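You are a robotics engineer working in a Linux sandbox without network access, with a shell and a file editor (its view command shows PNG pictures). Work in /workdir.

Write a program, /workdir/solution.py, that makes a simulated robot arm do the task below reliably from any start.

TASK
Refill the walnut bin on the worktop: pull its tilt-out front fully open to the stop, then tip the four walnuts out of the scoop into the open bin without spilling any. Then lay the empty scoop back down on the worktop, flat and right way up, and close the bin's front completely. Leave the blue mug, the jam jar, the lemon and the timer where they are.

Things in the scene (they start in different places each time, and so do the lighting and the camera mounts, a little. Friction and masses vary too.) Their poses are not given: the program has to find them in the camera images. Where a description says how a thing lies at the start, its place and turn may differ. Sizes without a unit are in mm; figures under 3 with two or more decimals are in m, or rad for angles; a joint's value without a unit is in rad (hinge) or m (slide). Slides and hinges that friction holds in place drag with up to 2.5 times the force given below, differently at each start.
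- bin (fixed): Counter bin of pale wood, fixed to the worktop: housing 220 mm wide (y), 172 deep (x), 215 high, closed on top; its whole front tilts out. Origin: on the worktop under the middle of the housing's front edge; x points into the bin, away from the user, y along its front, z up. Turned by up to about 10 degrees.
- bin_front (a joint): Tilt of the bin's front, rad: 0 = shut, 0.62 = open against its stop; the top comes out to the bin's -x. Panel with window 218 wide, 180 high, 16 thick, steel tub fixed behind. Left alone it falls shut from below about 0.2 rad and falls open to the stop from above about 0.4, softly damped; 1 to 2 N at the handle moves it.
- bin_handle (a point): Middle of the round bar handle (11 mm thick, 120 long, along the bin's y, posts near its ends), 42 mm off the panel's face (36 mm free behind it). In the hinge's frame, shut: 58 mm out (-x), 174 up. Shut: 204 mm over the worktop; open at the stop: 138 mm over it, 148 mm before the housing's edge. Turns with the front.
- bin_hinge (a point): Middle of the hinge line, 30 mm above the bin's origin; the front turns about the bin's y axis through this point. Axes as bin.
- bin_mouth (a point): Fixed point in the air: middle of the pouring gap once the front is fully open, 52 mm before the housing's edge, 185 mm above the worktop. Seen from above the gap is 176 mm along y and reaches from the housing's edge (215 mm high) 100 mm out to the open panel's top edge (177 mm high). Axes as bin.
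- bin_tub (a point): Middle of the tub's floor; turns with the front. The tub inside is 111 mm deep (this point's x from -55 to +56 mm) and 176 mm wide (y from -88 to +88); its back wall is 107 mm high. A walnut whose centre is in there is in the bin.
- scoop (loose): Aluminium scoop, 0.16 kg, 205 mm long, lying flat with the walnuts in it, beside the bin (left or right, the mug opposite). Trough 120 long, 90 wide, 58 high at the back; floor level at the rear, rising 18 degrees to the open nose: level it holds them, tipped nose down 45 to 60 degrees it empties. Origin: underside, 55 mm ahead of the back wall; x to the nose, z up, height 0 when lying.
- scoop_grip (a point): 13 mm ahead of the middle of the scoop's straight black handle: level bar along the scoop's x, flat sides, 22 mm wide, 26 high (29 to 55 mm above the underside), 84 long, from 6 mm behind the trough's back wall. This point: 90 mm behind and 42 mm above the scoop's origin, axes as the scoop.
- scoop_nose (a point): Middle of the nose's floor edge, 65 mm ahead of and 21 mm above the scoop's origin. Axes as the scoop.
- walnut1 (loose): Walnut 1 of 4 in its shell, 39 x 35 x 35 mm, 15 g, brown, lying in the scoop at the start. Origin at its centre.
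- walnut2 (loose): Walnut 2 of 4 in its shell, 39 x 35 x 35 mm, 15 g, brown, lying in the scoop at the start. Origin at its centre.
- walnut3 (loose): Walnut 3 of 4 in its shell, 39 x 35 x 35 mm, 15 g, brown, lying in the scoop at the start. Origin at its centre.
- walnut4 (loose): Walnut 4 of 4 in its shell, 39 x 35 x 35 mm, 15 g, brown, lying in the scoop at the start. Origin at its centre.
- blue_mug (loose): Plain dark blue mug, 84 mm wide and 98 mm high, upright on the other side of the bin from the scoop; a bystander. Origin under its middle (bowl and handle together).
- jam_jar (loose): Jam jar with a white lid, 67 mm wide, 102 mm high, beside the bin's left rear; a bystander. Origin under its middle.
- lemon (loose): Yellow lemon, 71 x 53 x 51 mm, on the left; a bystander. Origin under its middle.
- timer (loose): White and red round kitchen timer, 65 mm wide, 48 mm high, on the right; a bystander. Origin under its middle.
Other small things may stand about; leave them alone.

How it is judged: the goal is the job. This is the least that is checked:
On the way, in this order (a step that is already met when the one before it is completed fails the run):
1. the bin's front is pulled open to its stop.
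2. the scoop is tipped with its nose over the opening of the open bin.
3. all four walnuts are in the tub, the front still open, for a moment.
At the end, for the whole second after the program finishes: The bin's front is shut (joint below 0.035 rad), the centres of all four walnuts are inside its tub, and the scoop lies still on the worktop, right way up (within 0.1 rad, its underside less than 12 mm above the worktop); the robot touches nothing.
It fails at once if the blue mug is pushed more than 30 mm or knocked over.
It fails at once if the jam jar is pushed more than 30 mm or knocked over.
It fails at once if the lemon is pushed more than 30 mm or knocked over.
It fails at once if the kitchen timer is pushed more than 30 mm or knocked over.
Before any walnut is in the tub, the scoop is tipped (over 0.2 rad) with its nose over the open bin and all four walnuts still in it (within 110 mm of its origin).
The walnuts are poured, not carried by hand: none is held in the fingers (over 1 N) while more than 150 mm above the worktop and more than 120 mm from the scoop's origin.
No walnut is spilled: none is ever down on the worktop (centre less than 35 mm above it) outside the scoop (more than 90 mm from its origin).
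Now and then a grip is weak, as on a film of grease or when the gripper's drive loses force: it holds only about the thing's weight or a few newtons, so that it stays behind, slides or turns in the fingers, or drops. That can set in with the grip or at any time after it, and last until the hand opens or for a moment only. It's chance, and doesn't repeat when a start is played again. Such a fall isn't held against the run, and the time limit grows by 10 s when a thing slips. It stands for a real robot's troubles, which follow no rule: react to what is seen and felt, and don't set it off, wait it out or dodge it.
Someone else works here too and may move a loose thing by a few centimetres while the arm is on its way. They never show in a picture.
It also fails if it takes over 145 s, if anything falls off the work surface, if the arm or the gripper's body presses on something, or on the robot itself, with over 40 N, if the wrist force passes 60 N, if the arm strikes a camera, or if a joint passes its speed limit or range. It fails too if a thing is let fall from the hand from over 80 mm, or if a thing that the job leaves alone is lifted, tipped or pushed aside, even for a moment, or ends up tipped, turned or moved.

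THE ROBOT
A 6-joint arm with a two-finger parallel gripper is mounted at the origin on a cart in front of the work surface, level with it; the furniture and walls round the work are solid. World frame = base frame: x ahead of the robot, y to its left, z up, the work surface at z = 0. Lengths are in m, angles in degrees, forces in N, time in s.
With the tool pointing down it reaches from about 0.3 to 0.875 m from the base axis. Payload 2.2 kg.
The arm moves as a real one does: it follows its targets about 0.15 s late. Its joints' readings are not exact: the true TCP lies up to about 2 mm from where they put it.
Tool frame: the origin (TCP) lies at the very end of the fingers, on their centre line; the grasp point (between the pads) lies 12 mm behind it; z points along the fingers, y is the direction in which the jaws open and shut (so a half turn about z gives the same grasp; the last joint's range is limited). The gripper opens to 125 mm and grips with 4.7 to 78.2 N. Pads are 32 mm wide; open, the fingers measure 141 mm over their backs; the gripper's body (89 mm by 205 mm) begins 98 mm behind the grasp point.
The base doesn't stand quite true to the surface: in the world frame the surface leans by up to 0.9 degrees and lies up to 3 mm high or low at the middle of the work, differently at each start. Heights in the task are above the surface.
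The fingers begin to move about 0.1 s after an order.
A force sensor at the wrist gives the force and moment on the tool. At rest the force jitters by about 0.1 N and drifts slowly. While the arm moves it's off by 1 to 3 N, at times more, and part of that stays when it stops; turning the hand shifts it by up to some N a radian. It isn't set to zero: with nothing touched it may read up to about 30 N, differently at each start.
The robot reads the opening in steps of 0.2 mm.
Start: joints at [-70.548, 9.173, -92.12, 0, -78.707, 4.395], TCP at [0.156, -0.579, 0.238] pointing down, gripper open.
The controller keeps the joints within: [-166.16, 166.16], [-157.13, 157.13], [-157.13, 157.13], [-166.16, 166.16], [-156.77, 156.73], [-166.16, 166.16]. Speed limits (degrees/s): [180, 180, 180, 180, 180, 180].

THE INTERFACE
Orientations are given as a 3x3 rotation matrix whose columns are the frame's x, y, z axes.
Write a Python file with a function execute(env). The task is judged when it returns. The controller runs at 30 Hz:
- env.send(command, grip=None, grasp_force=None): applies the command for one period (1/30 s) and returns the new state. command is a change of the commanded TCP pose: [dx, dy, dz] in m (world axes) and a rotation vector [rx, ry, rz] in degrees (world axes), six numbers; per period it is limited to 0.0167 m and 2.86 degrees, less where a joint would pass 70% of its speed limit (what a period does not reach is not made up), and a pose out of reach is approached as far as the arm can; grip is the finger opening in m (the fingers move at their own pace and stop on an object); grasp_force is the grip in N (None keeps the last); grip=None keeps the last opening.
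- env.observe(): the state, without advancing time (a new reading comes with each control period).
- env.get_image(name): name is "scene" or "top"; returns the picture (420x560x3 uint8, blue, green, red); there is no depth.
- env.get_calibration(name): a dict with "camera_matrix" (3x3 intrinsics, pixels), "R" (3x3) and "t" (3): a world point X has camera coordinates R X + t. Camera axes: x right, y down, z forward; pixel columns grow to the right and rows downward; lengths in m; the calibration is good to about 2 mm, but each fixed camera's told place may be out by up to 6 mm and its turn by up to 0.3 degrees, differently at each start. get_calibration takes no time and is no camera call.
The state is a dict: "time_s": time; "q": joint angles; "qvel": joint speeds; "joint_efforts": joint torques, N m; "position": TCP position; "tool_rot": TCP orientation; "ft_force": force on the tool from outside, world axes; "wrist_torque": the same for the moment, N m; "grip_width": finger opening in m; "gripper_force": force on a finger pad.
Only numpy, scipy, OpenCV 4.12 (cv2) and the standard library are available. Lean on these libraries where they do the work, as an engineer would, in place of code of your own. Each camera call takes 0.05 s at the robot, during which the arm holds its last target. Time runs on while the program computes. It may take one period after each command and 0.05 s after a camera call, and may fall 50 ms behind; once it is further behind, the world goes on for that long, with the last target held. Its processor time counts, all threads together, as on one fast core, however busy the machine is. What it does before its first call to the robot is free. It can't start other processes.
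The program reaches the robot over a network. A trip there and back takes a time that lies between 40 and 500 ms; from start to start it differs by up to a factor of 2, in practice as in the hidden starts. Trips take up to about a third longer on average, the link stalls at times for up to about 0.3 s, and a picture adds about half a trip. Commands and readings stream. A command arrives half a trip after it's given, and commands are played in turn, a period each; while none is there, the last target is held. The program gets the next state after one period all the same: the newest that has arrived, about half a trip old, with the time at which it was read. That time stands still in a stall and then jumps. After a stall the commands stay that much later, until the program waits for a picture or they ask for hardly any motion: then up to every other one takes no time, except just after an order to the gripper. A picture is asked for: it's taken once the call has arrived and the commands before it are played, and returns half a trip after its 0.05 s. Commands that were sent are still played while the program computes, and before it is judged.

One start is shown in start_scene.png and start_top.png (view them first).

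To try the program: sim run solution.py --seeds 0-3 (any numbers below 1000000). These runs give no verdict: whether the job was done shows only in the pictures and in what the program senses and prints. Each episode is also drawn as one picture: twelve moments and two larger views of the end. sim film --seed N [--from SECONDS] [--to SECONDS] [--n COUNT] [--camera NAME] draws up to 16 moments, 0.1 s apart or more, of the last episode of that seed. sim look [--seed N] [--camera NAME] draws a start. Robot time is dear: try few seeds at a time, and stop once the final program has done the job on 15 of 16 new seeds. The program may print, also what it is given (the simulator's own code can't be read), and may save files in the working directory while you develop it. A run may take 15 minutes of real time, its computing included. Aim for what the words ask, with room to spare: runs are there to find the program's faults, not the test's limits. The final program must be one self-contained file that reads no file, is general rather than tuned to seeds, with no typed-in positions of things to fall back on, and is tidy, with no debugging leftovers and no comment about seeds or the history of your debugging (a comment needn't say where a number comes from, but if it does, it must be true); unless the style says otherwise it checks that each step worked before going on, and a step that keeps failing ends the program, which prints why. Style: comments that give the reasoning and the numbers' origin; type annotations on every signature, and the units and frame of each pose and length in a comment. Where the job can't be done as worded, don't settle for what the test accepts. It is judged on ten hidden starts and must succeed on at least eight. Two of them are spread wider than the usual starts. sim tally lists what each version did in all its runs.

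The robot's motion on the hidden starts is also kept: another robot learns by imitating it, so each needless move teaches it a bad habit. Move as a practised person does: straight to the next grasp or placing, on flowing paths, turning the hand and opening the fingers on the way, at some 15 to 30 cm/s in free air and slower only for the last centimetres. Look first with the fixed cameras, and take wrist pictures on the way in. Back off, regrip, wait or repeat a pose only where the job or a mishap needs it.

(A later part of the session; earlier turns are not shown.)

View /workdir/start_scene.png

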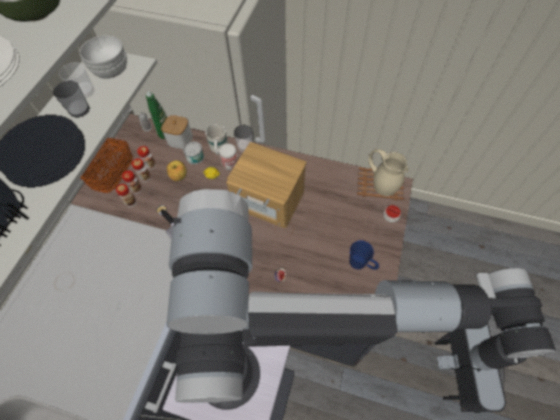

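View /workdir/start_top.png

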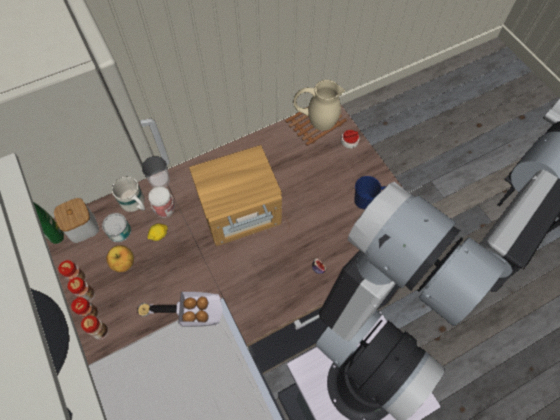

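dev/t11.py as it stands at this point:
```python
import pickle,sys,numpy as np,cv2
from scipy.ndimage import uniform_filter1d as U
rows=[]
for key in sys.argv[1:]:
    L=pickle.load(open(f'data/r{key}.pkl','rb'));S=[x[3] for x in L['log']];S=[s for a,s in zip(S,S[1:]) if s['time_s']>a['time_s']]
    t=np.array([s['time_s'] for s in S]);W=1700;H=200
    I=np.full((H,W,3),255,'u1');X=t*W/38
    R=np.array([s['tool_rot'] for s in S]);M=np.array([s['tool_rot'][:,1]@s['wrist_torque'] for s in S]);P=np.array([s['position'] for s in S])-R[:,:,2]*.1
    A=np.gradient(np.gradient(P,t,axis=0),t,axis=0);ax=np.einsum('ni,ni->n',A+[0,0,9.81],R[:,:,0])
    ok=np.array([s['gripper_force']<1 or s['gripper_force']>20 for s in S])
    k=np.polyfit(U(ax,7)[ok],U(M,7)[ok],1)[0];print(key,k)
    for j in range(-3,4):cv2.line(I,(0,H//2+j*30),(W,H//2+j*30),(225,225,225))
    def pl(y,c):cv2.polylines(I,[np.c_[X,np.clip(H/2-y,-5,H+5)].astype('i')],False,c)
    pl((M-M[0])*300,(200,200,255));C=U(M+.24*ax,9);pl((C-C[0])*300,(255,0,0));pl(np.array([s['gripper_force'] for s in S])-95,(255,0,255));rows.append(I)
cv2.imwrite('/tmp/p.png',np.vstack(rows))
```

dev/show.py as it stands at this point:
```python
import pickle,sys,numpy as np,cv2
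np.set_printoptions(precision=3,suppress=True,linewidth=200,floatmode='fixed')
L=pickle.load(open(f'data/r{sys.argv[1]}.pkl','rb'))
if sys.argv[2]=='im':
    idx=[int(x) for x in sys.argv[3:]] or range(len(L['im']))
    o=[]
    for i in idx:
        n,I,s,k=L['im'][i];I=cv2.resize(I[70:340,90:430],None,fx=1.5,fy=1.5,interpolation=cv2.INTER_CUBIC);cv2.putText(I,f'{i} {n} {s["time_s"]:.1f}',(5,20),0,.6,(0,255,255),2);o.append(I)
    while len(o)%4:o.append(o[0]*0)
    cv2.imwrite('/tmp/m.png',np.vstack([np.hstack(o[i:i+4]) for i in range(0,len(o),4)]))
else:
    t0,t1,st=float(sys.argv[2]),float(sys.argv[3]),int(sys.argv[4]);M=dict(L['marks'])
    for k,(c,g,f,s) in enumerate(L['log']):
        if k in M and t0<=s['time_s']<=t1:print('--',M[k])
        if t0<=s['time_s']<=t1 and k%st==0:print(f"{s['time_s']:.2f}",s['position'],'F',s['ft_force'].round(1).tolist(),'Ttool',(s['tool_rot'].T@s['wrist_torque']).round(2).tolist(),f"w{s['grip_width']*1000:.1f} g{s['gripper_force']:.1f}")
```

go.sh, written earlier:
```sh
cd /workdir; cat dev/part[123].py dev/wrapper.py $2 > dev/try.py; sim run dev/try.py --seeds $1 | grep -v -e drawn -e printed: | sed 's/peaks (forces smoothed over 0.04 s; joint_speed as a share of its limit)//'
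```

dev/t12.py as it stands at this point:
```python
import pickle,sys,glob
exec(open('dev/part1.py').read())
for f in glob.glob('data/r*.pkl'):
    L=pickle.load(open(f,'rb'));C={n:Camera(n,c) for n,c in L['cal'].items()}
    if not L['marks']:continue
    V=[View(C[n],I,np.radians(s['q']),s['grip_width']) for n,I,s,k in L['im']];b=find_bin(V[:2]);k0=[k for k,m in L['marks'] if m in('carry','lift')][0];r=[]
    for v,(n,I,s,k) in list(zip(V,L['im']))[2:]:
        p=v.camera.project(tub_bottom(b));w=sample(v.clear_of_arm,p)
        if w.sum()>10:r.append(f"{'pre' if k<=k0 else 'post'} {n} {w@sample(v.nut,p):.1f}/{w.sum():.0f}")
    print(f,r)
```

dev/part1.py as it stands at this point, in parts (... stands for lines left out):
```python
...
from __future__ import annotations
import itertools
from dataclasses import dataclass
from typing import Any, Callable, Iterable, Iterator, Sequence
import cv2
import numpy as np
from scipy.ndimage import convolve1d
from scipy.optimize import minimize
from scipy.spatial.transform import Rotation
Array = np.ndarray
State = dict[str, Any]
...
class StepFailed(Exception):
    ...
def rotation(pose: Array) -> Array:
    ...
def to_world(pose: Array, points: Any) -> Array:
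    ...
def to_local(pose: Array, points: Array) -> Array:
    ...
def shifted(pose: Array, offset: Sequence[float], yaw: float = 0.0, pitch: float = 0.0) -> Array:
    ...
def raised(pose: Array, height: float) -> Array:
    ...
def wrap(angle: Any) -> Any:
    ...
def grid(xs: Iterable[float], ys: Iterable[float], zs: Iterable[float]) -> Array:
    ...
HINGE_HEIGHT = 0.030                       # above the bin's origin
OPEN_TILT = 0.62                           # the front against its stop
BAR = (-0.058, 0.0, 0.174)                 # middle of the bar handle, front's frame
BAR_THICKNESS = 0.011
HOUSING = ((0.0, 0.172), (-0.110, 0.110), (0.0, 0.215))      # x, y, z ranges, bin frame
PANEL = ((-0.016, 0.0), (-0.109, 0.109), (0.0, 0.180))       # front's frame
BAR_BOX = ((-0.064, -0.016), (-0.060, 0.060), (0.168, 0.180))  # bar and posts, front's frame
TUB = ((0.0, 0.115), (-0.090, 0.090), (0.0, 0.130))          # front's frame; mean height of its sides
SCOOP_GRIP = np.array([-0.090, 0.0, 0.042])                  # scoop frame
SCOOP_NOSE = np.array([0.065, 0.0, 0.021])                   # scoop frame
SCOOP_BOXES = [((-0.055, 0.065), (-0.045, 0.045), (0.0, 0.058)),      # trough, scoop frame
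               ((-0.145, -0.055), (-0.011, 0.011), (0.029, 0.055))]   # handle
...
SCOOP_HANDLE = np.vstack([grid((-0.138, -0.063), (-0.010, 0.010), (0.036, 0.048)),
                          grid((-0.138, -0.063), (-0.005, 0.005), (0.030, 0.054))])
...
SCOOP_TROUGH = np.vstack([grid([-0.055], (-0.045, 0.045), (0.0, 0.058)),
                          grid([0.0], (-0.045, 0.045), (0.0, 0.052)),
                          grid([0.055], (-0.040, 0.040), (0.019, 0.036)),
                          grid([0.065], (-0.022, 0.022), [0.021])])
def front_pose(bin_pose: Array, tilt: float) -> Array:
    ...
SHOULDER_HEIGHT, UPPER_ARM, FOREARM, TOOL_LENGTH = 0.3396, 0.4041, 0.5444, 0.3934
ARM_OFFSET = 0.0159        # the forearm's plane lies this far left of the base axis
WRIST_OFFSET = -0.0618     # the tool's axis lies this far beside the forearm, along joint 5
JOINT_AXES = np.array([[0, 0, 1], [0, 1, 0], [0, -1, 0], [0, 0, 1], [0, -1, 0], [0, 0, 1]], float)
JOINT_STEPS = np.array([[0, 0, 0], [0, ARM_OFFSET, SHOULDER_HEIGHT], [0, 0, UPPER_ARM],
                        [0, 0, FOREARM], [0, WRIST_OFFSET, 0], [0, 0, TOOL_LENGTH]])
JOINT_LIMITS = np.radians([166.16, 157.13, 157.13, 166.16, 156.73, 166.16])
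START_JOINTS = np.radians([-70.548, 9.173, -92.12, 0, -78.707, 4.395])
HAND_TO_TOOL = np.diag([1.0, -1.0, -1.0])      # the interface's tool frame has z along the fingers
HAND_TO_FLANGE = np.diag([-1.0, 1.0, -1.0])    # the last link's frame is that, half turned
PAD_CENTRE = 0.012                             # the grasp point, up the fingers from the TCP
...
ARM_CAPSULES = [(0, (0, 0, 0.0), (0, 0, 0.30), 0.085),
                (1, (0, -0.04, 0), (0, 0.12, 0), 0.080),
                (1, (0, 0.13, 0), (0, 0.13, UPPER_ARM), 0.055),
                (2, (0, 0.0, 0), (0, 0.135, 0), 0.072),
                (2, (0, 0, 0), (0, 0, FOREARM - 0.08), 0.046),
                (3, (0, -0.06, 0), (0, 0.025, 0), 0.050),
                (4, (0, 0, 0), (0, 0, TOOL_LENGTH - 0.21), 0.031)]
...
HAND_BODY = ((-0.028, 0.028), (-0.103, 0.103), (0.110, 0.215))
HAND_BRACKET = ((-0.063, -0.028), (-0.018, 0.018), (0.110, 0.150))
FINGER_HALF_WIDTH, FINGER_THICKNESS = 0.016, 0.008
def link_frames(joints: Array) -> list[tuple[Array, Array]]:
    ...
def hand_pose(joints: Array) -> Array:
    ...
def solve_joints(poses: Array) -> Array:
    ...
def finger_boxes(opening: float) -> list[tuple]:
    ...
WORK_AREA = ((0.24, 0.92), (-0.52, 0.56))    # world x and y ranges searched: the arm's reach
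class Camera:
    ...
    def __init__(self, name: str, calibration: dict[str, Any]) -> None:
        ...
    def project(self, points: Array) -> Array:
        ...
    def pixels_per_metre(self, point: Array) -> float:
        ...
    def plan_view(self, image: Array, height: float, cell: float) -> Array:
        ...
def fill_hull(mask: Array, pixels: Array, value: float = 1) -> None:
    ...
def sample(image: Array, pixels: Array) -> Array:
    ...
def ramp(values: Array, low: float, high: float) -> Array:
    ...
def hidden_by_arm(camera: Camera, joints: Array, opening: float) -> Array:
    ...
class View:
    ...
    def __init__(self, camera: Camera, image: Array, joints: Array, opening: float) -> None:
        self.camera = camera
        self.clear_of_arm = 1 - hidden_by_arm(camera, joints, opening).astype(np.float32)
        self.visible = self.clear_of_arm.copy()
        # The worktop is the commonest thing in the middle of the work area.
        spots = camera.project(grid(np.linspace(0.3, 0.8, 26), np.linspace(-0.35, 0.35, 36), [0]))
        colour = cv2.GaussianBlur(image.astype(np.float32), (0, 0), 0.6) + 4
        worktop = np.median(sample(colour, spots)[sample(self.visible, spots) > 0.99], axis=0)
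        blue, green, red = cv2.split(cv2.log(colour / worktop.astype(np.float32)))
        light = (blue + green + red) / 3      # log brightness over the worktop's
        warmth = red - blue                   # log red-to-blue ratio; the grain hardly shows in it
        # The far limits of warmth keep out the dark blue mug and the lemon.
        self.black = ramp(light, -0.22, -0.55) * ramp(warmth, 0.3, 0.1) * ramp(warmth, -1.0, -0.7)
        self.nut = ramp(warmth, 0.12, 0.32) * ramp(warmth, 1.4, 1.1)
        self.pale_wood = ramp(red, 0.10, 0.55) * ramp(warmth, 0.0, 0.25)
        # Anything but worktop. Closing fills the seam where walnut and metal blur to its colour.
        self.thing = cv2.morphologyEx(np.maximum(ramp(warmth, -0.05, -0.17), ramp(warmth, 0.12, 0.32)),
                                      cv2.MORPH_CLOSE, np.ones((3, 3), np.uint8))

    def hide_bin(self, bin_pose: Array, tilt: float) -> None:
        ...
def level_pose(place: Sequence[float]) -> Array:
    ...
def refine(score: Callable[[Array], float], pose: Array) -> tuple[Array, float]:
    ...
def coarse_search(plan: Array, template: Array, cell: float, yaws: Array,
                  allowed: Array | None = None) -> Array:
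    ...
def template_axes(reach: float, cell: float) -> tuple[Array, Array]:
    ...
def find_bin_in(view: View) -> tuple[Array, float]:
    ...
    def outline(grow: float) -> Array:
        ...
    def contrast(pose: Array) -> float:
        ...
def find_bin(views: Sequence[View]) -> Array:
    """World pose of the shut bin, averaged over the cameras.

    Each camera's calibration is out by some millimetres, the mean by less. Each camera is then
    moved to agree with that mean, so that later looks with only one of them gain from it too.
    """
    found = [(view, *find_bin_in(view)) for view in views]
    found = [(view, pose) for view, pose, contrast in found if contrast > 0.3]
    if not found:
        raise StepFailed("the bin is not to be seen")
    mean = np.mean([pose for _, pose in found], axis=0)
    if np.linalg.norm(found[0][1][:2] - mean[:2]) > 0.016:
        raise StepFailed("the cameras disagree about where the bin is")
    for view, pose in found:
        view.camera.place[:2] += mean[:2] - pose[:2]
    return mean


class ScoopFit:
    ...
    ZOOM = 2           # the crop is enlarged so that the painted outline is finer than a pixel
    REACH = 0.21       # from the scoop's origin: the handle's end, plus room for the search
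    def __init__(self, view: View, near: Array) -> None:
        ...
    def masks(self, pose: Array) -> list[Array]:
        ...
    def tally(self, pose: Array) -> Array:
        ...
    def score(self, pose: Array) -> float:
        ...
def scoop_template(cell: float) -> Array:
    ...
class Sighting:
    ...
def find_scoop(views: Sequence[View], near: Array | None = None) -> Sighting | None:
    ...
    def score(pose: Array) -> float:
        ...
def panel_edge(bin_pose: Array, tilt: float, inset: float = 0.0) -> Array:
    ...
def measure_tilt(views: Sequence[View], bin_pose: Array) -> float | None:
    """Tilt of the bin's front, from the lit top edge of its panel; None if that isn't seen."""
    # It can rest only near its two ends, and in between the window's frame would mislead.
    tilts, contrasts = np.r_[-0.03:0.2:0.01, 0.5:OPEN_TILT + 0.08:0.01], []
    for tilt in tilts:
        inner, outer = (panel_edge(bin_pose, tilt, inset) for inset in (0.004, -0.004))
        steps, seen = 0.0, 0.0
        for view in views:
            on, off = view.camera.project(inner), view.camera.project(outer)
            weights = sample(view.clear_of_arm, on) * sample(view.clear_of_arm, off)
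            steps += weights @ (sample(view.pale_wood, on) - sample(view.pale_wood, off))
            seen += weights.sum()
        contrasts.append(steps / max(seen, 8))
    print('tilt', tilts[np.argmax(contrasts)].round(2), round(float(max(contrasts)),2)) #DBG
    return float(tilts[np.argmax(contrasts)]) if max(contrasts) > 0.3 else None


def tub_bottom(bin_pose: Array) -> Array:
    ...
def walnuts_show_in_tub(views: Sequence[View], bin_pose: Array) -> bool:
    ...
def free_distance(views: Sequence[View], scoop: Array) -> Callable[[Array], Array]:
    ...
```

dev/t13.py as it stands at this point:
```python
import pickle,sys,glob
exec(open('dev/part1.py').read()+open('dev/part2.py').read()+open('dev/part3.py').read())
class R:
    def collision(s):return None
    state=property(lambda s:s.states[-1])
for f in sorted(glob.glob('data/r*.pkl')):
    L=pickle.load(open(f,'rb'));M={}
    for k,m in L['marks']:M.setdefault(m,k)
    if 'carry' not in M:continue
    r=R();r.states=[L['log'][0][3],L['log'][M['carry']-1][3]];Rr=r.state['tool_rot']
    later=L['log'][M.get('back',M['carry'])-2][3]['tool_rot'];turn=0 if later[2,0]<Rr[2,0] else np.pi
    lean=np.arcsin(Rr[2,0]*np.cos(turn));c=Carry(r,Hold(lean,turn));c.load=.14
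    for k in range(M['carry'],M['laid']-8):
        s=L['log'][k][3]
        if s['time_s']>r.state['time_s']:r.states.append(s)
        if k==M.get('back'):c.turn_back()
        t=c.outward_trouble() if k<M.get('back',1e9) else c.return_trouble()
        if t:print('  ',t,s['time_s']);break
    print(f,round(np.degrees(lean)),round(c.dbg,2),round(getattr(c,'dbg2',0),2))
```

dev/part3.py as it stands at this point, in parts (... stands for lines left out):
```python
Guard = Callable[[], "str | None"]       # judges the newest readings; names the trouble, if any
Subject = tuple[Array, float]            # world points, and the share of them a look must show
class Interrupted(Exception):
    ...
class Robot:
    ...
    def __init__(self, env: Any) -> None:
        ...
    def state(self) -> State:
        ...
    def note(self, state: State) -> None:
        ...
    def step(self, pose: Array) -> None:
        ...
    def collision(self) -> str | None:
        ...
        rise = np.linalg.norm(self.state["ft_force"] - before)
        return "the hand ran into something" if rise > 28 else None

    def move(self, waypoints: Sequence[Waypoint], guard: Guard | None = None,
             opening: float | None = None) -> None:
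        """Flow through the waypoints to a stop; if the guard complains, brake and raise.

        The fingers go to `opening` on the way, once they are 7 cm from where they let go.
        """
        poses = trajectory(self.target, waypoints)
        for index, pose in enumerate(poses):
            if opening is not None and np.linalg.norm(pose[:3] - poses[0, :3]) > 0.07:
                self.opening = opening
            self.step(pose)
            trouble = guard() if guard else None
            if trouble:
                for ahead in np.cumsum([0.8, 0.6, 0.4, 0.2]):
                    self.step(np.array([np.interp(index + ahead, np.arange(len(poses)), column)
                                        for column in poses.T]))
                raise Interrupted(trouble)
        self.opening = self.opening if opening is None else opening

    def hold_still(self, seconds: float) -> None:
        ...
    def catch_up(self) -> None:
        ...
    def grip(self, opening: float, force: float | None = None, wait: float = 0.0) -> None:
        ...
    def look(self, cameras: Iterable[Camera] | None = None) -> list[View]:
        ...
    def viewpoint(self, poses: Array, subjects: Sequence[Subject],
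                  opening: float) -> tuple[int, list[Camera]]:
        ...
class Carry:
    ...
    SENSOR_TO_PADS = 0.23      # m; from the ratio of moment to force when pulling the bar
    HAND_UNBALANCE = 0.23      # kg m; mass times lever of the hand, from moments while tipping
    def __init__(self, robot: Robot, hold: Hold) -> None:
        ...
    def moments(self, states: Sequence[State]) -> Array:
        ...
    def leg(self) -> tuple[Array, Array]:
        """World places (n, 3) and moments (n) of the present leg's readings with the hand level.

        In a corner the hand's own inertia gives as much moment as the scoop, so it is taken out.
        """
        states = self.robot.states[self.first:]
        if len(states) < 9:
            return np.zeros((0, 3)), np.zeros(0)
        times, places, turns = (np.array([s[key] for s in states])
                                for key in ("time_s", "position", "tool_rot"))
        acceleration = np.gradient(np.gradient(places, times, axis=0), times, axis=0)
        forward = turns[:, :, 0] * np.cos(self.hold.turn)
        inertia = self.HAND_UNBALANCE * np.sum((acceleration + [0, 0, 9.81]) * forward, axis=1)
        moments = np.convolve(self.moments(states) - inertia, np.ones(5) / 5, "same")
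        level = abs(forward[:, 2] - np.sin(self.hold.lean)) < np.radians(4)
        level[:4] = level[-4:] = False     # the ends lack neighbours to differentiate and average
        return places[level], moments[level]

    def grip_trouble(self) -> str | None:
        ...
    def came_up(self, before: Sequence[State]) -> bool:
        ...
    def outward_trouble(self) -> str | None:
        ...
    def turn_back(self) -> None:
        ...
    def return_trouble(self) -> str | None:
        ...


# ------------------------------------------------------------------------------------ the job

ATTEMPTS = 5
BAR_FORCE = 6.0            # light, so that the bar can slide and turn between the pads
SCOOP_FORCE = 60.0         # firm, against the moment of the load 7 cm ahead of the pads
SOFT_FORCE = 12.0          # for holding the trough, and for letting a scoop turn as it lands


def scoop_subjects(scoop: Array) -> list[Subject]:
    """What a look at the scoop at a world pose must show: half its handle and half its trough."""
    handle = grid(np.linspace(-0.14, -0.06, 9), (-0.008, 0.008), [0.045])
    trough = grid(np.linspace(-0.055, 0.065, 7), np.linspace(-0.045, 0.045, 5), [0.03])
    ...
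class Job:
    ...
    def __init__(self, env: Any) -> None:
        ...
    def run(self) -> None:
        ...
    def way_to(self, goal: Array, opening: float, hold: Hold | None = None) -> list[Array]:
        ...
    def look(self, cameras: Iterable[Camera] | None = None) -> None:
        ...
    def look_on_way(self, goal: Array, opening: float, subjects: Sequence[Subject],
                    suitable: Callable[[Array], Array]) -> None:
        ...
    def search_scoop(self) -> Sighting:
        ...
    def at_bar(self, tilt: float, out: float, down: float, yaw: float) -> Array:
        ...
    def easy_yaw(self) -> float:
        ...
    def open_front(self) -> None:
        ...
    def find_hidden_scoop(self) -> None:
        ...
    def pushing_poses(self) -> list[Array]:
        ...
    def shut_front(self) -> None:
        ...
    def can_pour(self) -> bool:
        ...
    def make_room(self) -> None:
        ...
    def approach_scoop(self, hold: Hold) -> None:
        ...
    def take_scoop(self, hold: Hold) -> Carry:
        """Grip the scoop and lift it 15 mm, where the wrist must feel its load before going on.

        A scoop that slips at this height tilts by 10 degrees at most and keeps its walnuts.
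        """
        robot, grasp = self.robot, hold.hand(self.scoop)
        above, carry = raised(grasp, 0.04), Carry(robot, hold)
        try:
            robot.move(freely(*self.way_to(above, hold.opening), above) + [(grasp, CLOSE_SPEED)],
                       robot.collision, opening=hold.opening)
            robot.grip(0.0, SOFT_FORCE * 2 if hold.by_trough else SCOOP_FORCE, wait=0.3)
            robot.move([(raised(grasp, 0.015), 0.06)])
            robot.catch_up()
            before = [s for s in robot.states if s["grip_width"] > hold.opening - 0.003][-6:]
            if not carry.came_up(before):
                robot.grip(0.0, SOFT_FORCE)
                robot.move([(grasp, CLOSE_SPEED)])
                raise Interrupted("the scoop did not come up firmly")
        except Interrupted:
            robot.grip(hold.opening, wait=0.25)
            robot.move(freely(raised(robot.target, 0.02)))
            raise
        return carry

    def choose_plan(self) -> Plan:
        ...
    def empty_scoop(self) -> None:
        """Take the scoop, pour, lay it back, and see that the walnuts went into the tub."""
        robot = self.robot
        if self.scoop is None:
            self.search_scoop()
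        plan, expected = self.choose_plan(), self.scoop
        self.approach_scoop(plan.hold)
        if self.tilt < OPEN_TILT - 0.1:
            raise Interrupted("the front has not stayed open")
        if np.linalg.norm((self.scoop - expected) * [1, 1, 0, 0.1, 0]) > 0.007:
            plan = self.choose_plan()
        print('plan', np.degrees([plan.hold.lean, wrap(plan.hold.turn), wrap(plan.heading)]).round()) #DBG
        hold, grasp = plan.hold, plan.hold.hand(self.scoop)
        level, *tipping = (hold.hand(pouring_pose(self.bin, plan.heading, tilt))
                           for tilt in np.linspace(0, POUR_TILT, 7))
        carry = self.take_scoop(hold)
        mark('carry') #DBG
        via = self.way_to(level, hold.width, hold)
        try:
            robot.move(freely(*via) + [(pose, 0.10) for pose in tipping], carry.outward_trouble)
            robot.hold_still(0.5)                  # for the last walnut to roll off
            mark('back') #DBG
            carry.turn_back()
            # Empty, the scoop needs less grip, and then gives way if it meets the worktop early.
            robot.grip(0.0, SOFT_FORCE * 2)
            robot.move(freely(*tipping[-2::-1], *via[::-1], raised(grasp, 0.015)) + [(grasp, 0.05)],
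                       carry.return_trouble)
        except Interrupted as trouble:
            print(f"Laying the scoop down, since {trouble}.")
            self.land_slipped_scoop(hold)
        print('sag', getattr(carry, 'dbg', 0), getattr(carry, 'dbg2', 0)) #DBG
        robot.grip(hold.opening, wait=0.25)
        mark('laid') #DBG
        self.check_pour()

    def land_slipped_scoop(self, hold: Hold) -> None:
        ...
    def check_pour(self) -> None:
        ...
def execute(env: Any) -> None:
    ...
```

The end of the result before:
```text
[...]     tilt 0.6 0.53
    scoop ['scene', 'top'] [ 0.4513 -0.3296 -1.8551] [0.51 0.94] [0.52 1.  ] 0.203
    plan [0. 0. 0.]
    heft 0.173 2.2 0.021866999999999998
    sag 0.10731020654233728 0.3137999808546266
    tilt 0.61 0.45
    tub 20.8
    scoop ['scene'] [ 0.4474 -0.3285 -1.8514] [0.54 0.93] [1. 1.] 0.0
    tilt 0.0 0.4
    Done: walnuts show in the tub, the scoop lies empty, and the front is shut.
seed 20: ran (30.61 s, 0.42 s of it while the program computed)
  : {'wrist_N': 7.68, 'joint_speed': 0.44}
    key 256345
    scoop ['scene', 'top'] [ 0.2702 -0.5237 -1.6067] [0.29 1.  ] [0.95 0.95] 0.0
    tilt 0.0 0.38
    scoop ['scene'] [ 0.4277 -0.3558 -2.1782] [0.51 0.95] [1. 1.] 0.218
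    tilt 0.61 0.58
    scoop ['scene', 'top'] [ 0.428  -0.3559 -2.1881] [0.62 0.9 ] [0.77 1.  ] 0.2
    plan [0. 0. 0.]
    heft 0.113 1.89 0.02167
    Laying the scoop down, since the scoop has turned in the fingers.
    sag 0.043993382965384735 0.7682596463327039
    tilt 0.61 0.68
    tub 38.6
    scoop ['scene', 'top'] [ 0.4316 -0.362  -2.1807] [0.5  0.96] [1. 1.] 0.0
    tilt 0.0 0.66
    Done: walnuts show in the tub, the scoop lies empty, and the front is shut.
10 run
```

```bash
cd /workdir; python3 dev/t11.py 256345; python3 dev/show.py 256345 18.5 25 3; python3 dev/show.py 240441 im 0 1 2 6;  sim film --seed 20 --from 18 --to 25.5 --n 16 --camera scene
```

View /tmp/m.png

```text
256345 -0.19485389692706317
18.52 [ 0.390 -0.045  0.281] F [4.4, -7.0, 2.6] Ttool [-0.14, 0.57, -0.13] w21.9 g24.0
18.62 [ 0.384 -0.045  0.277] F [3.8, -5.4, 1.7] Ttool [-0.07, 0.25, -0.15] w21.9 g24.0
18.73 [ 0.381 -0.048  0.275] F [1.2, -6.3, 0.9] Ttool [-0.0, -0.01, -0.15] w21.9 g24.0
18.82 [ 0.382 -0.055  0.271] F [2.6, -5.6, 1.1] Ttool [-0.01, -0.1, -0.16] w21.9 g24.0
18.93 [ 0.386 -0.065  0.265] F [4.3, -5.4, -0.1] Ttool [-0.02, -0.09, -0.16] w21.9 g24.0
19.02 [ 0.392 -0.077  0.258] F [3.9, -5.7, 0.9] Ttool [-0.01, -0.05, -0.15] w21.9 g24.0
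19.12 [ 0.396 -0.090  0.249] F [2.8, -4.8, -0.3] Ttool [-0.03, -0.07, -0.14] w21.9 g24.0
19.23 [ 0.402 -0.104  0.240] F [6.1, -4.8, -1.1] Ttool [-0.02, -0.01, -0.13] w21.9 g24.0
19.32 [ 0.408 -0.118  0.232] F [6.0, -5.1, 1.6] Ttool [-0.01, -0.02, -0.12] w21.9 g24.0
19.43 [ 0.414 -0.131  0.225] F [5.4, -2.3, 2.4] Ttool [0.0, -0.01, -0.11] w21.9 g24.0
19.52 [ 0.419 -0.144  0.217] F [6.7, -2.1, 1.2] Ttool [0.02, -0.04, -0.09] w21.9 g24.0
19.62 [ 0.425 -0.157  0.210] F [7.0, -3.3, 0.4] Ttool [0.03, -0.04, -0.08] w21.9 g24.0
19.73 [ 0.431 -0.171  0.201] F [7.6, -0.4, -0.5] Ttool [0.05, -0.05, -0.06] w21.9 g24.0
19.82 [ 0.437 -0.185  0.194] F [7.5, -1.9, 2.2] Ttool [0.06, -0.07, -0.02] w21.9 g24.0
19.92 [ 0.442 -0.197  0.187] F [9.2, -1.6, 1.1] Ttool [0.06, -0.08, 0.0] w21.9 g24.0
20.02 [ 0.448 -0.211  0.179] F [10.9, -1.0, -0.0] Ttool [0.07, -0.08, 0.02] w21.9 g24.0
20.12 [ 0.454 -0.225  0.171] F [9.5, -1.8, -0.7] Ttool [0.08, -0.09, 0.07] w21.9 g24.0
20.23 [ 0.460 -0.239  0.163] F [11.2, -1.5, -0.0] Ttool [0.08, -0.1, 0.09] w21.9 g24.0
20.32 [ 0.466 -0.252  0.155] F [10.8, -1.1, 1.2] Ttool [0.08, -0.11, 0.12] w21.9 g24.0
20.43 [ 0.471 -0.265  0.145] F [10.2, -2.1, -0.4] Ttool [0.13, -0.08, 0.16] w21.9 g24.0
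20.52 [ 0.476 -0.274  0.131] F [13.5, -3.7, 1.4] Ttool [0.16, -0.09, 0.18] w21.9 g24.0
20.62 [ 0.479 -0.279  0.112] F [12.6, -3.6, 0.4] Ttool [0.16, -0.11, 0.18] w21.9 g24.0
20.73 [ 0.480 -0.281  0.088] F [12.8, -4.1, -1.2] Ttool [0.12, -0.15, 0.18] w21.9 g24.0
20.82 [ 0.479 -0.281  0.065] F [11.2, -2.0, -1.2] Ttool [0.05, -0.16, 0.2] w21.9 g24.0
20.93 [ 0.479 -0.281  0.049] F [11.6, -3.6, -0.6] Ttool [0.04, -0.16, 0.19] w21.9 g24.0
21.02 [ 0.480 -0.281  0.039] F [13.1, -1.6, 4.1] Ttool [0.13, 0.0, 0.2] w21.9 g24.0
21.12 [ 0.482 -0.283  0.036] F [13.3, -2.1, 5.5] Ttool [0.15, 0.11, 0.22] w21.9 g24.0
21.22 [ 0.482 -0.283  0.034] F [12.6, -2.2, 5.2] Ttool [0.24, 0.09, 0.18] w21.9 g24.0
21.32 [ 0.482 -0.283  0.032] F [13.1, -2.0, 5.8] Ttool [0.37, 0.11, 0.14] w21.9 g24.0
21.43 [ 0.481 -0.283  0.032] F [13.0, -2.5, 5.4] Ttool [0.43, 0.15, 0.12] w21.9 g24.0
21.52 [ 0.481 -0.283  0.031] F [13.1, -2.5, 5.2] Ttool [0.45, 0.19, 0.11] w21.9 g24.0
21.62 [ 0.480 -0.283  0.031] F [13.2, -2.5, 5.4] Ttool [0.47, 0.19, 0.11] w21.9 g24.0
21.73 [ 0.480 -0.283  0.031] F [13.1, -2.6, 5.5] Ttool [0.47, 0.22, 0.14] w21.9 g24.0
21.82 [ 0.480 -0.283  0.031] F [13.8, -3.4, 3.5] Ttool [0.53, 0.19, 0.13] w21.9 g24.0
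21.93 [ 0.476 -0.280  0.033] F [11.1, -1.9, -1.2] Ttool [-0.06, -0.18, 0.19] w21.9 g24.0
22.02 [ 0.477 -0.281  0.039] F [12.7, -3.1, -0.0] Ttool [0.07, -0.13, 0.18] w21.9 g24.0
22.12 [ 0.480 -0.282  0.045] F [12.9, -2.1, 1.2] Ttool [0.12, -0.15, 0.19] w21.9 g12.0
22.22 [ 0.480 -0.282  0.046] F [12.4, -2.5, 0.6] Ttool [0.09, -0.16, 0.18] w21.9 g12.0
22.32 [ 0.479 -0.282  0.046] F [12.5, -2.7, -0.1] Ttool [0.07, -0.15, 0.18] w21.9 g12.0
22.42 [ 0.480 -0.282  0.045] F [12.6, -2.4, 1.1] Ttool [0.08, -0.15, 0.19] w21.9 g12.0
22.52 [ 0.481 -0.283  0.041] F [12.5, -2.8, 1.7] Ttool [0.1, -0.15, 0.19] w21.9 g12.0
22.62 [ 0.481 -0.283  0.035] F [13.2, -2.5, 0.2] Ttool [0.1, -0.16, 0.19] w21.9 g12.0
22.72 [ 0.480 -0.283  0.030] F [11.7, -1.9, 2.0] Ttool [0.1, 0.02, 0.2] w22.1 g12.0
-- laid
22.82 [ 0.481 -0.283  0.029] F [12.0, -2.2, 6.3] Ttool [0.06, 0.11, 0.24] w22.1 g12.0
22.93 [ 0.481 -0.283  0.028] F [13.8, -2.6, 2.0] Ttool [0.16, -0.13, 0.21] w24.0 g0.0
23.02 [ 0.479 -0.283  0.027] F [11.9, -1.9, 1.2] Ttool [-0.0, -0.06, 0.2] w43.1 g0.0
23.12 [ 0.480 -0.283  0.027] F [12.7, -2.7, 1.3] Ttool [0.07, -0.08, 0.19] w59.5 g0.0
23.23 [ 0.479 -0.283  0.027] F [12.4, -2.4, 1.3] Ttool [0.05, -0.07, 0.18] w61.7 g0.0
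23.32 [ 0.479 -0.282  0.028] F [12.8, -2.9, -0.1] Ttool [0.11, -0.07, 0.18] w62.1 g0.0
23.43 [ 0.477 -0.281  0.035] F [11.8, -2.5, -0.2] Ttool [0.03, -0.06, 0.18] w62.1 g0.0
23.52 [ 0.478 -0.282  0.054] F [12.4, -3.2, 1.3] Ttool [0.1, -0.07, 0.18] w62.1 g0.0
23.62 [ 0.479 -0.281  0.077] F [12.8, -2.5, 1.5] Ttool [0.14, 0.0, 0.19] w62.1 g0.0
23.73 [ 0.478 -0.275  0.098] F [10.1, -4.0, 2.0] Ttool [0.09, 0.03, 0.18] w54.4 g0.0
23.82 [ 0.476 -0.261  0.115] F [13.4, -4.7, 2.8] Ttool [0.21, -0.01, 0.18] w29.9 g0.0
23.93 [ 0.469 -0.239  0.125] F [11.0, -3.1, 1.3] Ttool [0.08, -0.04, 0.19] w5.9 g0.0
24.02 [ 0.463 -0.216  0.132] F [13.8, -3.3, 1.0] Ttool [0.07, -0.05, 0.19] w0.8 g0.0
24.12 [ 0.456 -0.189  0.141] F [13.7, -3.2, 0.9] Ttool [0.06, -0.07, 0.21] w0.4 g0.0
24.23 [ 0.449 -0.164  0.148] F [12.3, -2.3, 0.5] Ttool [0.08, -0.07, 0.18] w0.4 g0.0
24.32 [ 0.442 -0.141  0.155] F [12.7, -2.5, 0.2] Ttool [0.05, -0.08, 0.18] w0.4 g0.0
picture: /workdir/pics/part_0_20.png
```

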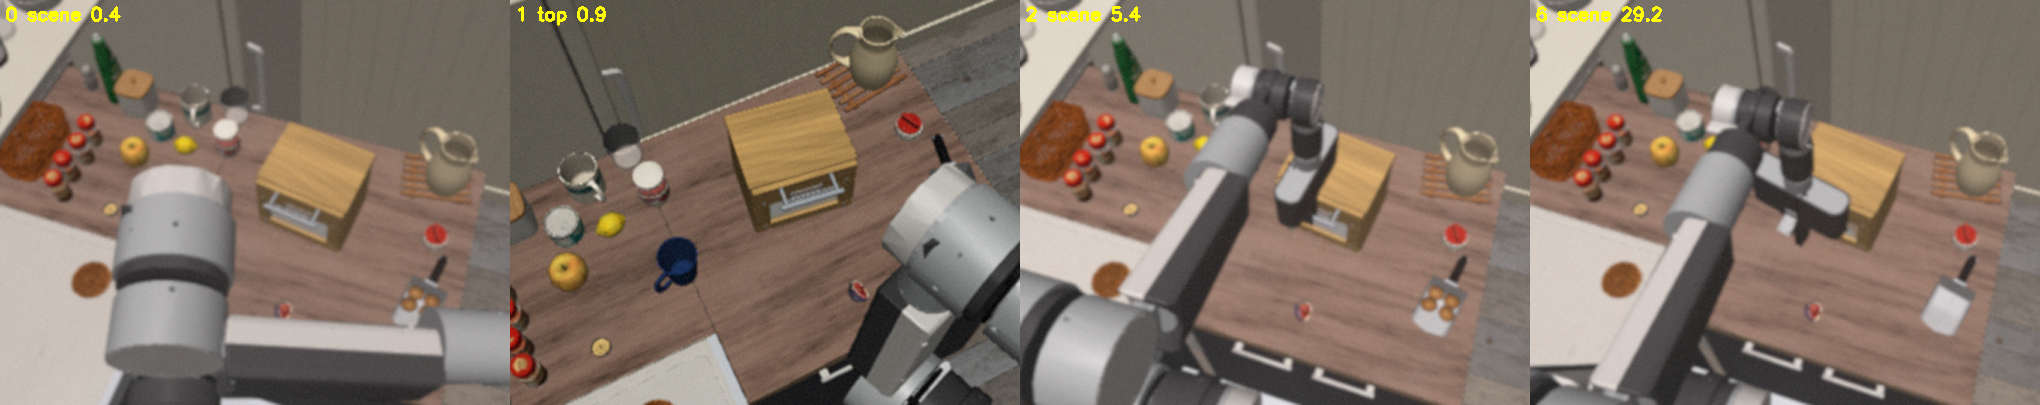

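```bash
cd /workdir; cat > dev/t14.py <<'E'
import pickle,sys,glob,io,contextlib
src=open('dev/part1.py').read()
new=src.replace("ramp(red, 0.10, 0.55) * ramp(warmth, 0.0, 0.25)","ramp(red, -0.15, 0.35) * ramp(warmth, 0.03, 0.33)")
import types
def mk(s):
    m=types.ModuleType('m');sys.modules['m']=m;exec(s,m.__dict__);return m
A,B=mk(src),mk(new);import numpy as np
np.set_printoptions(precision=2,suppress=True,linewidth=200)
for f in sorted(glob.glob('data/r*.pkl')):
    L=pickle.load(open(f,'rb'));out=[];bs=[]
    for m in(A,B):
        C={n:m.Camera(n,c) for n,c in L['cal'].items()}
        V=[m.View(C[n],I,np.radians(s['q']),s['grip_width']) for n,I,s,k in L['im']];c=[m.find_bin_in(v)[1] for v in V[:2]];b=m.find_bin(V[:2]);bs.append(b)
    o=io.StringIO()
    with contextlib.redirect_stdout(o):
        for v in V[:9]:m.measure_tilt([v],b)
    M=dict((m_,k) for k,m_ in L['marks']);touch=''
    if 'laid' in M and 'back' in M:
        S=[x[3] for x in L['log'][M['back']:M['laid']+10]];S=[s for s in S if s['position'][2]<.08 and s['gripper_force']>5];F=np.array([s['ft_force'][2] for s in S]);z=np.array([s['position'][2] for s in S])
        touch=f'touch {z[np.argmax(F-np.median(F[:4])>2.5)]*1000:.0f} max {np.max(F-F[0]):.0f}'
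    print(f[6:12],np.array(c),((bs[1]-bs[0])*1000)[[0,1,3]].round(1),o.getvalue().replace('tilt ','').replace('\n',' | '),touch)
E
python3 dev/t14.py
```

```text
215265 [0.59 0.77] [-0.6  0.2 -5.5] 0.01 0.71 | 0.01 0.95 | 0.61 0.76 | 0.61 0.9 | 0.6 0.43 | 0.0 0.43 | 0.01 0.22 |  touch 39 max 10
223871 [0.63 0.88] [-0.4 -0.3 -0.9] 0.0 0.63 | 0.0 0.94 | 0.61 0.93 | 0.6 0.12 | 0.0 0.23 | 0.0 0.36 |  touch 75 max 1
230997 [0.72 0.84] [ 0.4  0.  -0.7] 0.0 0.67 | 0.0 0.91 | 0.6 0.7 | 0.61 0.79 | 0.6 0.53 | -0.03 0.0 | 0.0 0.49 | 0.0 0.15 |  touch 74 max 0
231269 [0.75 0.82] [-0.5 -0.5  1.2] 0.0 0.79 | 0.0 0.95 | -0.03 0.0 | 0.61 0.96 | 0.61 0.97 | 0.0 0.94 |  touch 76 max 1
234269 [0.63 0.83] [-0.8 -0.7 -3. ] 0.01 0.79 | 0.01 0.95 | 0.07 0.83 | 0.61 0.25 | 0.6 0.78 | 0.6 0.69 | 0.01 0.8 |  touch 42 max 14
236567 [0.56 0.82] [-0.4 -1.5  7.7] 0.0 0.56 | 0.0 0.87 | -0.03 0.0 | 0.6 0.72 | 0.6 0.67 | 0.0 0.62 |  touch 73 max 2
240441 [0.52 0.85] [-1.2  0.4 -3.9] 0.0 0.53 | 0.0 0.89 | 0.01 0.56 | -0.03 0.0 | 0.6 0.77 | 0.61 0.15 | 0.01 0.36 | 0.0 0.33 | 0.01 0.36 |  touch 76 max 1
240704 [0.71 0.76] [-0.6  0.2 -0.2] 0.01 0.78 | 0.01 0.96 | -0.03 0.0 | 0.01 0.96 | 0.58 0.05 | 0.61 0.96 | -0.03 0.02 | 0.61 0.97 | 0.01 0.97 |  touch 77 max 0
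242401 [0.73 0.76] [-0.3  1.  -4.2] 0.01 0.78 | 0.01 0.95 | 0.01 0.95 | 0.61 0.49 | 0.61 0.97 | 0.61 0.82 | 0.61 0.97 | 0.01 0.95 |  touch 78 max 0
245832 [0.69 0.71] [-0.6 -0.5  0.4] 0.01 0.8 | 0.01 0.95 | 0.01 0.78 | 0.61 0.75 | 0.61 0.76 | 0.03 0.0 | 0.01 0.39 | 0.01 0.61 |  touch 75 max 2
247408 [0.63 0.89] [-0.4 -0.3  2.2] 0.0 0.73 | 0.0 0.92 | 0.03 0.74 | -0.03 0.0 | 0.61 0.91 | 0.0 0.92 |  touch 73 max 1
249244 [0.67 0.83] [-0.7 -0.2 -4.5] 0.0 0.7 | 0.0 0.89 | 0.02 0.72 | -0.03 0.09 | 0.61 0.9 | 0.61 0.81 | 0.0 0.71 |  touch 72 max 3
252394 [0.57 0.87] [-0.7  0.5 -4.6] 0.0 0.47 | 0.0 0.88 | 0.5 0.03 | 0.0 0.88 | 0.61 0.45 | 0.66 0.01 | 0.61 0.75 | 0.01 0.89 |  touch 28 max 1
253593 [0.7  0.73] [-0.8 -0.4  6.5] 0.01 0.7 | 0.01 0.92 | 0.61 0.87 | 0.61 0.95 | 0.61 0.88 | 0.61 0.24 | 0.01 0.67 |  touch 28 max 2
254067 [0.65 0.74] [-0.7 -0.1  1.8] 0.01 0.74 | 0.01 0.97 | 0.6 0.09 | 0.62 0.99 | 0.01 0.74 |  touch 73 max 0
255034 [0.64 0.81] [-0.6 -0.1  3.5] 0.01 0.66 | 0.0 0.9 | 0.61 0.79 | 0.61 0.91 | 0.61 0.84 | 0.61 0.11 |  touch 78 max 0
256210 [0.69 0.69] [-0.8 -0.6 -0.3] 0.01 0.84 | 0.01 0.97 | 0.62 0.97 | -0.03 0.01 | 0.01 0.23 | 0.01 0.57 |  touch 77 max 0
256345 [0.5  0.78] [-0.6  0.7 -2. ] 0.0 0.43 | 0.01 0.71 | 0.0 0.46 | 0.61 0.21 | 0.62 0.93 | 0.62 0.32 | 0.62 0.94 | 0.01 0.69 |  touch 39 max 8
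256447 [0.67 0.82] [-0.2 -0.8  2.9] 0.0 0.7 | 0.01 0.94 | 0.6 0.66 | 0.61 0.8 | 0.6 0.64 | 0.61 0.92 | 0.6 0.63 | 0.61 0.92 | 0.6 0.64 |  
257669 [0.74 0.89] [-0.4 -0.   3.2] 0.0 0.76 | 0.0 0.97 | 0.61 0.89 | 0.6 0.81 | 0.61 0.45 | 0.0 0.98 |  touch 75 max 1
259783 [0.67 0.72] [-0.5 -0.2 -3. ] 0.01 0.74 | 0.01 0.96 | 0.01 0.96 | 0.61 0.84 | 0.61 0.86 | 0.61 0.08 | 0.61 0.86 | 0.62 0.24 |  touch 73 max 2
260283 [0.67 0.76] [-1.  -0.6  2.8] 0.01 0.76 | 0.01 0.97 | 0.03 0.75 | 0.6 0.07 | 0.62 0.95 | 0.61 0.37 | 0.62 0.96 | 0.01 0.98 |  touch 37 max 3
264563 [0.73 0.87] [-0.6 -1.2  2.6] 0.0 0.66 | 0.0 0.95 | 0.6 0.73 | 0.6 0.85 | 0.6 0.27 | 0.02 0.01 |  touch 29 max 4
```

```bash
cd /workdir; python3 - <<'E'
s=open('dev/part1.py').read()
s=s.replace("ramp(red, 0.10, 0.55) * ramp(warmth, 0.0, 0.25)","ramp(red, -0.15, 0.35) * ramp(warmth, 0.03, 0.33)")
a=s.index("        steps, seen = 0.0, 0.0");b=s.index("    print('tilt'")
s=s[:a]+'''        contrasts.append(0.0)
        for view in views:
            on, off = view.camera.project(inner), view.camera.project(outer)
            weights = sample(view.clear_of_arm, on) * sample(view.clear_of_arm, off)
            steps = sample(view.pale_wood, on) - sample(view.pale_wood, off)
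            contrasts[-1] = max(contrasts[-1], weights @ steps / max(weights.sum(), 8))
'''+s[b:]
s=s.replace("max(contrasts) > 0.3","max(contrasts) > 0.2").replace("if contrast > 0.3]","if contrast > 0.25]")
open('dev/part1.py','w').write(s)
s=open('dev/part3.py').read()
s=s.replace('''             opening: float | None = None) -> None:''','''             opening: float | None = None, landing_force: float | None = None) -> None:''')
s=s.replace('''once they are 7 cm from where they let go.
''','''once they are 7 cm from where they let go, and
        the grip eases to `landing_force` for the last 6 cm.
''').replace('''                self.opening = opening
            self.step(pose)''','''                self.opening = opening
            if landing_force is not None and np.linalg.norm(pose[:3] - poses[-1, :3]) < 0.06:
                self.grip_force = landing_force
            self.step(pose)''')
s=s.replace('''            # Empty, the scoop needs less grip, and then gives way if it meets the worktop early.
            robot.grip(0.0, SOFT_FORCE * 2)
''','').replace('''                       carry.return_trouble)''','''                       carry.return_trouble, landing_force=SOFT_FORCE)''')
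s=s.replace("SOFT_FORCE * 2","SOFT_FORCE").replace("SOFT_FORCE = 12.0          # for holding the trough, and for letting a scoop turn as it lands","SOFT_FORCE = 18.0          # for the trough, and so that a scoop gives way if it lands early")
s=s.replace('''        return places[level], moments[level]''','''        level &= places[:, 2] > 0.06       # lower down, the worktop may be bearing some of it
        return places[level], moments[level]''')
open('dev/part3.py','w').write(s)
E
cat > dev/t15.py <<'E'
import pickle,sys,glob,io,contextlib
exec(open('dev/part1.py').read())
rng=np.random.default_rng(1);np.set_printoptions(precision=1,suppress=True,linewidth=200)
for f in sorted(glob.glob('data/r*.pkl')):
    L=pickle.load(open(f,'rb'));C={n:Camera(n,c) for n,c in L['cal'].items()};M={}
    for k,m in L['marks']:M.setdefault(m,k)
    if 'carry' not in M:continue
    V=[View(C[n],I,np.radians(s['q']),s['grip_width']) for n,I,s,k in L['im']];b=find_bin(V[:2])
    k0=max(k for *_,k in L['im'] if k<M['carry']);W=[v for v,x in zip(V,L['im']) if x[3]==k0]
    for v in W:v.hide_bin(b,OPEN_TILT)
    s=L['log'][M['carry']-1][3];R=s['tool_rot'];r=[]
    with contextlib.redirect_stdout(io.StringIO()):
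        ref=None
        for sg in(1,-1):
            d=sg*R[:,0];ref=ref or find_scoop(W,level_pose((*(s['position'][:2]+.09*d[:2]),np.arctan2(d[1],d[0]))))
        for i in range(8):
            a=rng.uniform(0,6.3);g=find_scoop(W,ref.pose+level_pose((.045*np.cos(a),.045*np.sin(a),rng.uniform(-.35,.35))))
            r.append(np.nan if g is None else 1000*np.linalg.norm(to_world(g.pose,SCOOP_GRIP)-to_world(ref.pose,SCOOP_GRIP)))
    print(f[6:12],len(W),np.array(r))
E
OMP_NUM_THREADS=1 python3 dev/t15.py
cat > dev/inj.py <<'E'

# ---- injected weak grips: the drive's force is cut, and the reading hides it as grease would
_MODE = MODE
_send = _Env.send
_st = {'on': False, 'done': False}
def _weak(s, c, grip=None, grasp_force=None):
    M = dict((m, k) for k, m in _L['marks']); n = len(_L['log'])
    if not _st['done'] and not _st['on']:
        if _MODE == 'lift': _st['on'] = grip == 0 and grasp_force == 60
        if _MODE == 'back': _st['on'] = 'back' in M and n > M['back'] + 25
        if _MODE == 'pour': _st['on'] = 'back' in M
        if _st['on']: print('WEAK at', s.e.observe()['time_s'])
    if _st['on'] and grip > 0.03: _st.update(on=False, done=True)
    if _st['on']:
        # chatter the fingers so that the scoop creeps round
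        st = dict(_send(s, c, 0.0224 if n % 6 < 1 else 0.0, 4.7)); st['gripper_force'] = grasp_force; return st
    return _send(s, c, grip, grasp_force)
_Env.send = _weak
E
for m in lift:1 back:2 pour:9; do sed "s/= MODE/= '${m%:*}'/" dev/inj.py > /tmp/inj.py; sh dev/go.sh ${m#*:} /tmp/inj.py; done
```

```text
215265 2 [0.6 0.2 1.  1.2 0.  0.3 1.1 0.8]
223871 1 [1.  0.2 1.5 0.7 0.3 0.9 0.4 0.3]
230997 2 [0.7 0.7 0.8 0.4 0.4 0.6 0.4 1.1]
231269 2 [1.2 1.  0.1 0.5 0.9 0.3 0.7 1.3]
234269 2 [0.6 1.9 2.3 1.6 0.6 1.6 0.9 1.4]
236567 2 [1.1 0.2 0.6 0.9 0.7 1.7 0.8 0.2]
240441 2 [0.4 0.5 1.  0.9 0.7 1.  0.9 0.8]
240704 2 [1.  0.7 0.1 0.5 0.9 0.8 0.5 0.8]
242401 2 [1.4 0.5 0.4 0.9 0.2 0.9 0.2 0.7]
245832 1 [0.7 0.5 1.  1.6 0.4 0.7 1.9 1.1]
247408 1 [0.2 0.3 0.4 1.1 0.2 0.5 0.4 0.6]
249244 2 [1.1 0.6 0.4 0.2 1.  0.4 0.4 0.6]
252394 1 [0.6 0.2 1.1 1.1 0.2 0.6 0.2 0.7]
253593 2 [0.2 0.3 0.1 0.4 0.1 0.4 0.7 0.4]
254067 1 [1.3 0.6 2.  2.  0.6 1.5 2.3 1.5]
255034 2 [1.2 1.4 0.6 0.7 2.1 1.7 1.8 1.1]
256210 1 [0.6 1.3 0.4 0.9 1.  0.3 0.9 0.5]
256345 2 [0.8 0.9 0.4 1.  0.3 0.8 0.7 0.7]
257669 1 [0.7 0.3 0.2 0.6 0.9 0.5 0.7 0.4]
259783 1 [0.9 0.8 1.5 1.4 0.4 1.1 1.4 1. ]
260283 2 [0.6 0.8 0.8 0.5 0.9 0.7 0.9 1. ]
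264563 2 [1.  1.5 2.  0.9 1.1 0.7 0.6 0.9]
seed 1: ran (15.8 s, 0.34 s of it while the program computed)
  : {'wrist_N': 11.08, 'joint_speed': 0.23}
    key 257669
    scoop ['scene', 'top'] [0.5232 0.2958 0.1434] [0.81 0.95] [1. 1.] 0.264
    tilt 0.61 0.89
    scoop ['top'] [0.522  0.2969 0.1546] [0.81 0.95] [1.   0.81] 0.272
    plan [  0.   0. -15.]
    WEAK at 11.075
    heft 0.051 0.76 0.022064
    Trying again, since the scoop did not come up firmly.
    Traceback (most recent call last):
      File "/workdir/dev/try.py", line 1318, in execute
        try: _execute(_Env(env))
             ~~~~~~~~^^^^^^^^^^^
      File "/workdir/dev/try.py", line 1294, in execute
        Job(env).run()
        ~~~~~~~~~~~~^^
      File "/workdir/dev/try.py", line 1007, in run
        self.empty_scoop()
        ~~~~~~~~~~~~~~~~^^
      File "/workdir/dev/try.py", line 1225, in empty_scoop
        self.approach_scoop(plan.hold)
        ~~~~~~~~~~~~~~~~~~~^^^^^^^^^^^
      File "/workdir/dev/try.py", line 1176, in approach_scoop
        self.look_on_way(grasp, hold.opening,
        ~~~~~~~~~~~~~~~~^^^^^^^^^^^^^^^^^^^^^
      File "/workdir/dev/try.py", line 1045, in look_on_way
        self.robot.move(freely(*way[:stops[index] + 1]), opening=opening)
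                                     ~~~~~^^^^^^^
    IndexError: index 0 is out of bounds for axis 0 with size 0
1 run
seed 2: ran (32.34 s, 0.33 s of it while the program computed)
  : {'wrist_N': 9.47, 'joint_speed': 0.45}
    key 256210
    scoop ['scene', 'top'] [ 0.5228  0.3631 -0.0581] [0.78 0.97] [1. 1.] 0.261
    tilt 0.62 0.97
    scoop ['top'] [ 0.5217  0.3642 -0.0494] [0.79 0.95] [1.   0.63] 0.313
    plan [0. 0. 0.]
    heft 0.146 1.62 0.021866999999999998
    WEAK at 17.2
    Laying the scoop down, since the scoop has turned in the fingers.
    sag 0.02230231342284536 0.9704334060082925
    tilt 0.61 0.44
    tub 36.5
    scoop ['scene'] [ 0.5281  0.3709 -0.0482] [0.62 0.93] [1. 1.] 0.0
    tilt 0.01 0.57
    Done: walnuts show in the tub, the scoop lies empty, and the front is shut.
1 run
seed 9: ran (31.77 s, 0.34 s of it while the program computed)
  : {'wrist_N': 8.65, 'joint_speed': 0.44}
    key 231269
    scoop ['scene', 'top'] [ 0.5256 -0.3809 -1.6278] [0.63 0.91] [1. 1.] 0.214
    tilt 0.61 0.96
    scoop ['scene', 'top'] [ 0.5259 -0.3822 -1.6266] [0.71 0.87] [0.62 0.87] 0.184
    plan [0. 0. 0.]
    heft 0.147 2.34 0.021866999999999998
    WEAK at 16.6667
    Laying the scoop down, since the scoop has turned in the fingers.
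    sag 0.021492968560550853 1.4915681684801485
    tilt 0.61 0.97
    tub 44.3
    scoop ['top'] [ 0.528  -0.3864 -1.6177] [0.79 0.96] [0.9 1. ] 0.0
    tilt 0.0 0.95
    Done: walnuts show in the tub, the scoop lies empty, and the front is shut.
1 run
```

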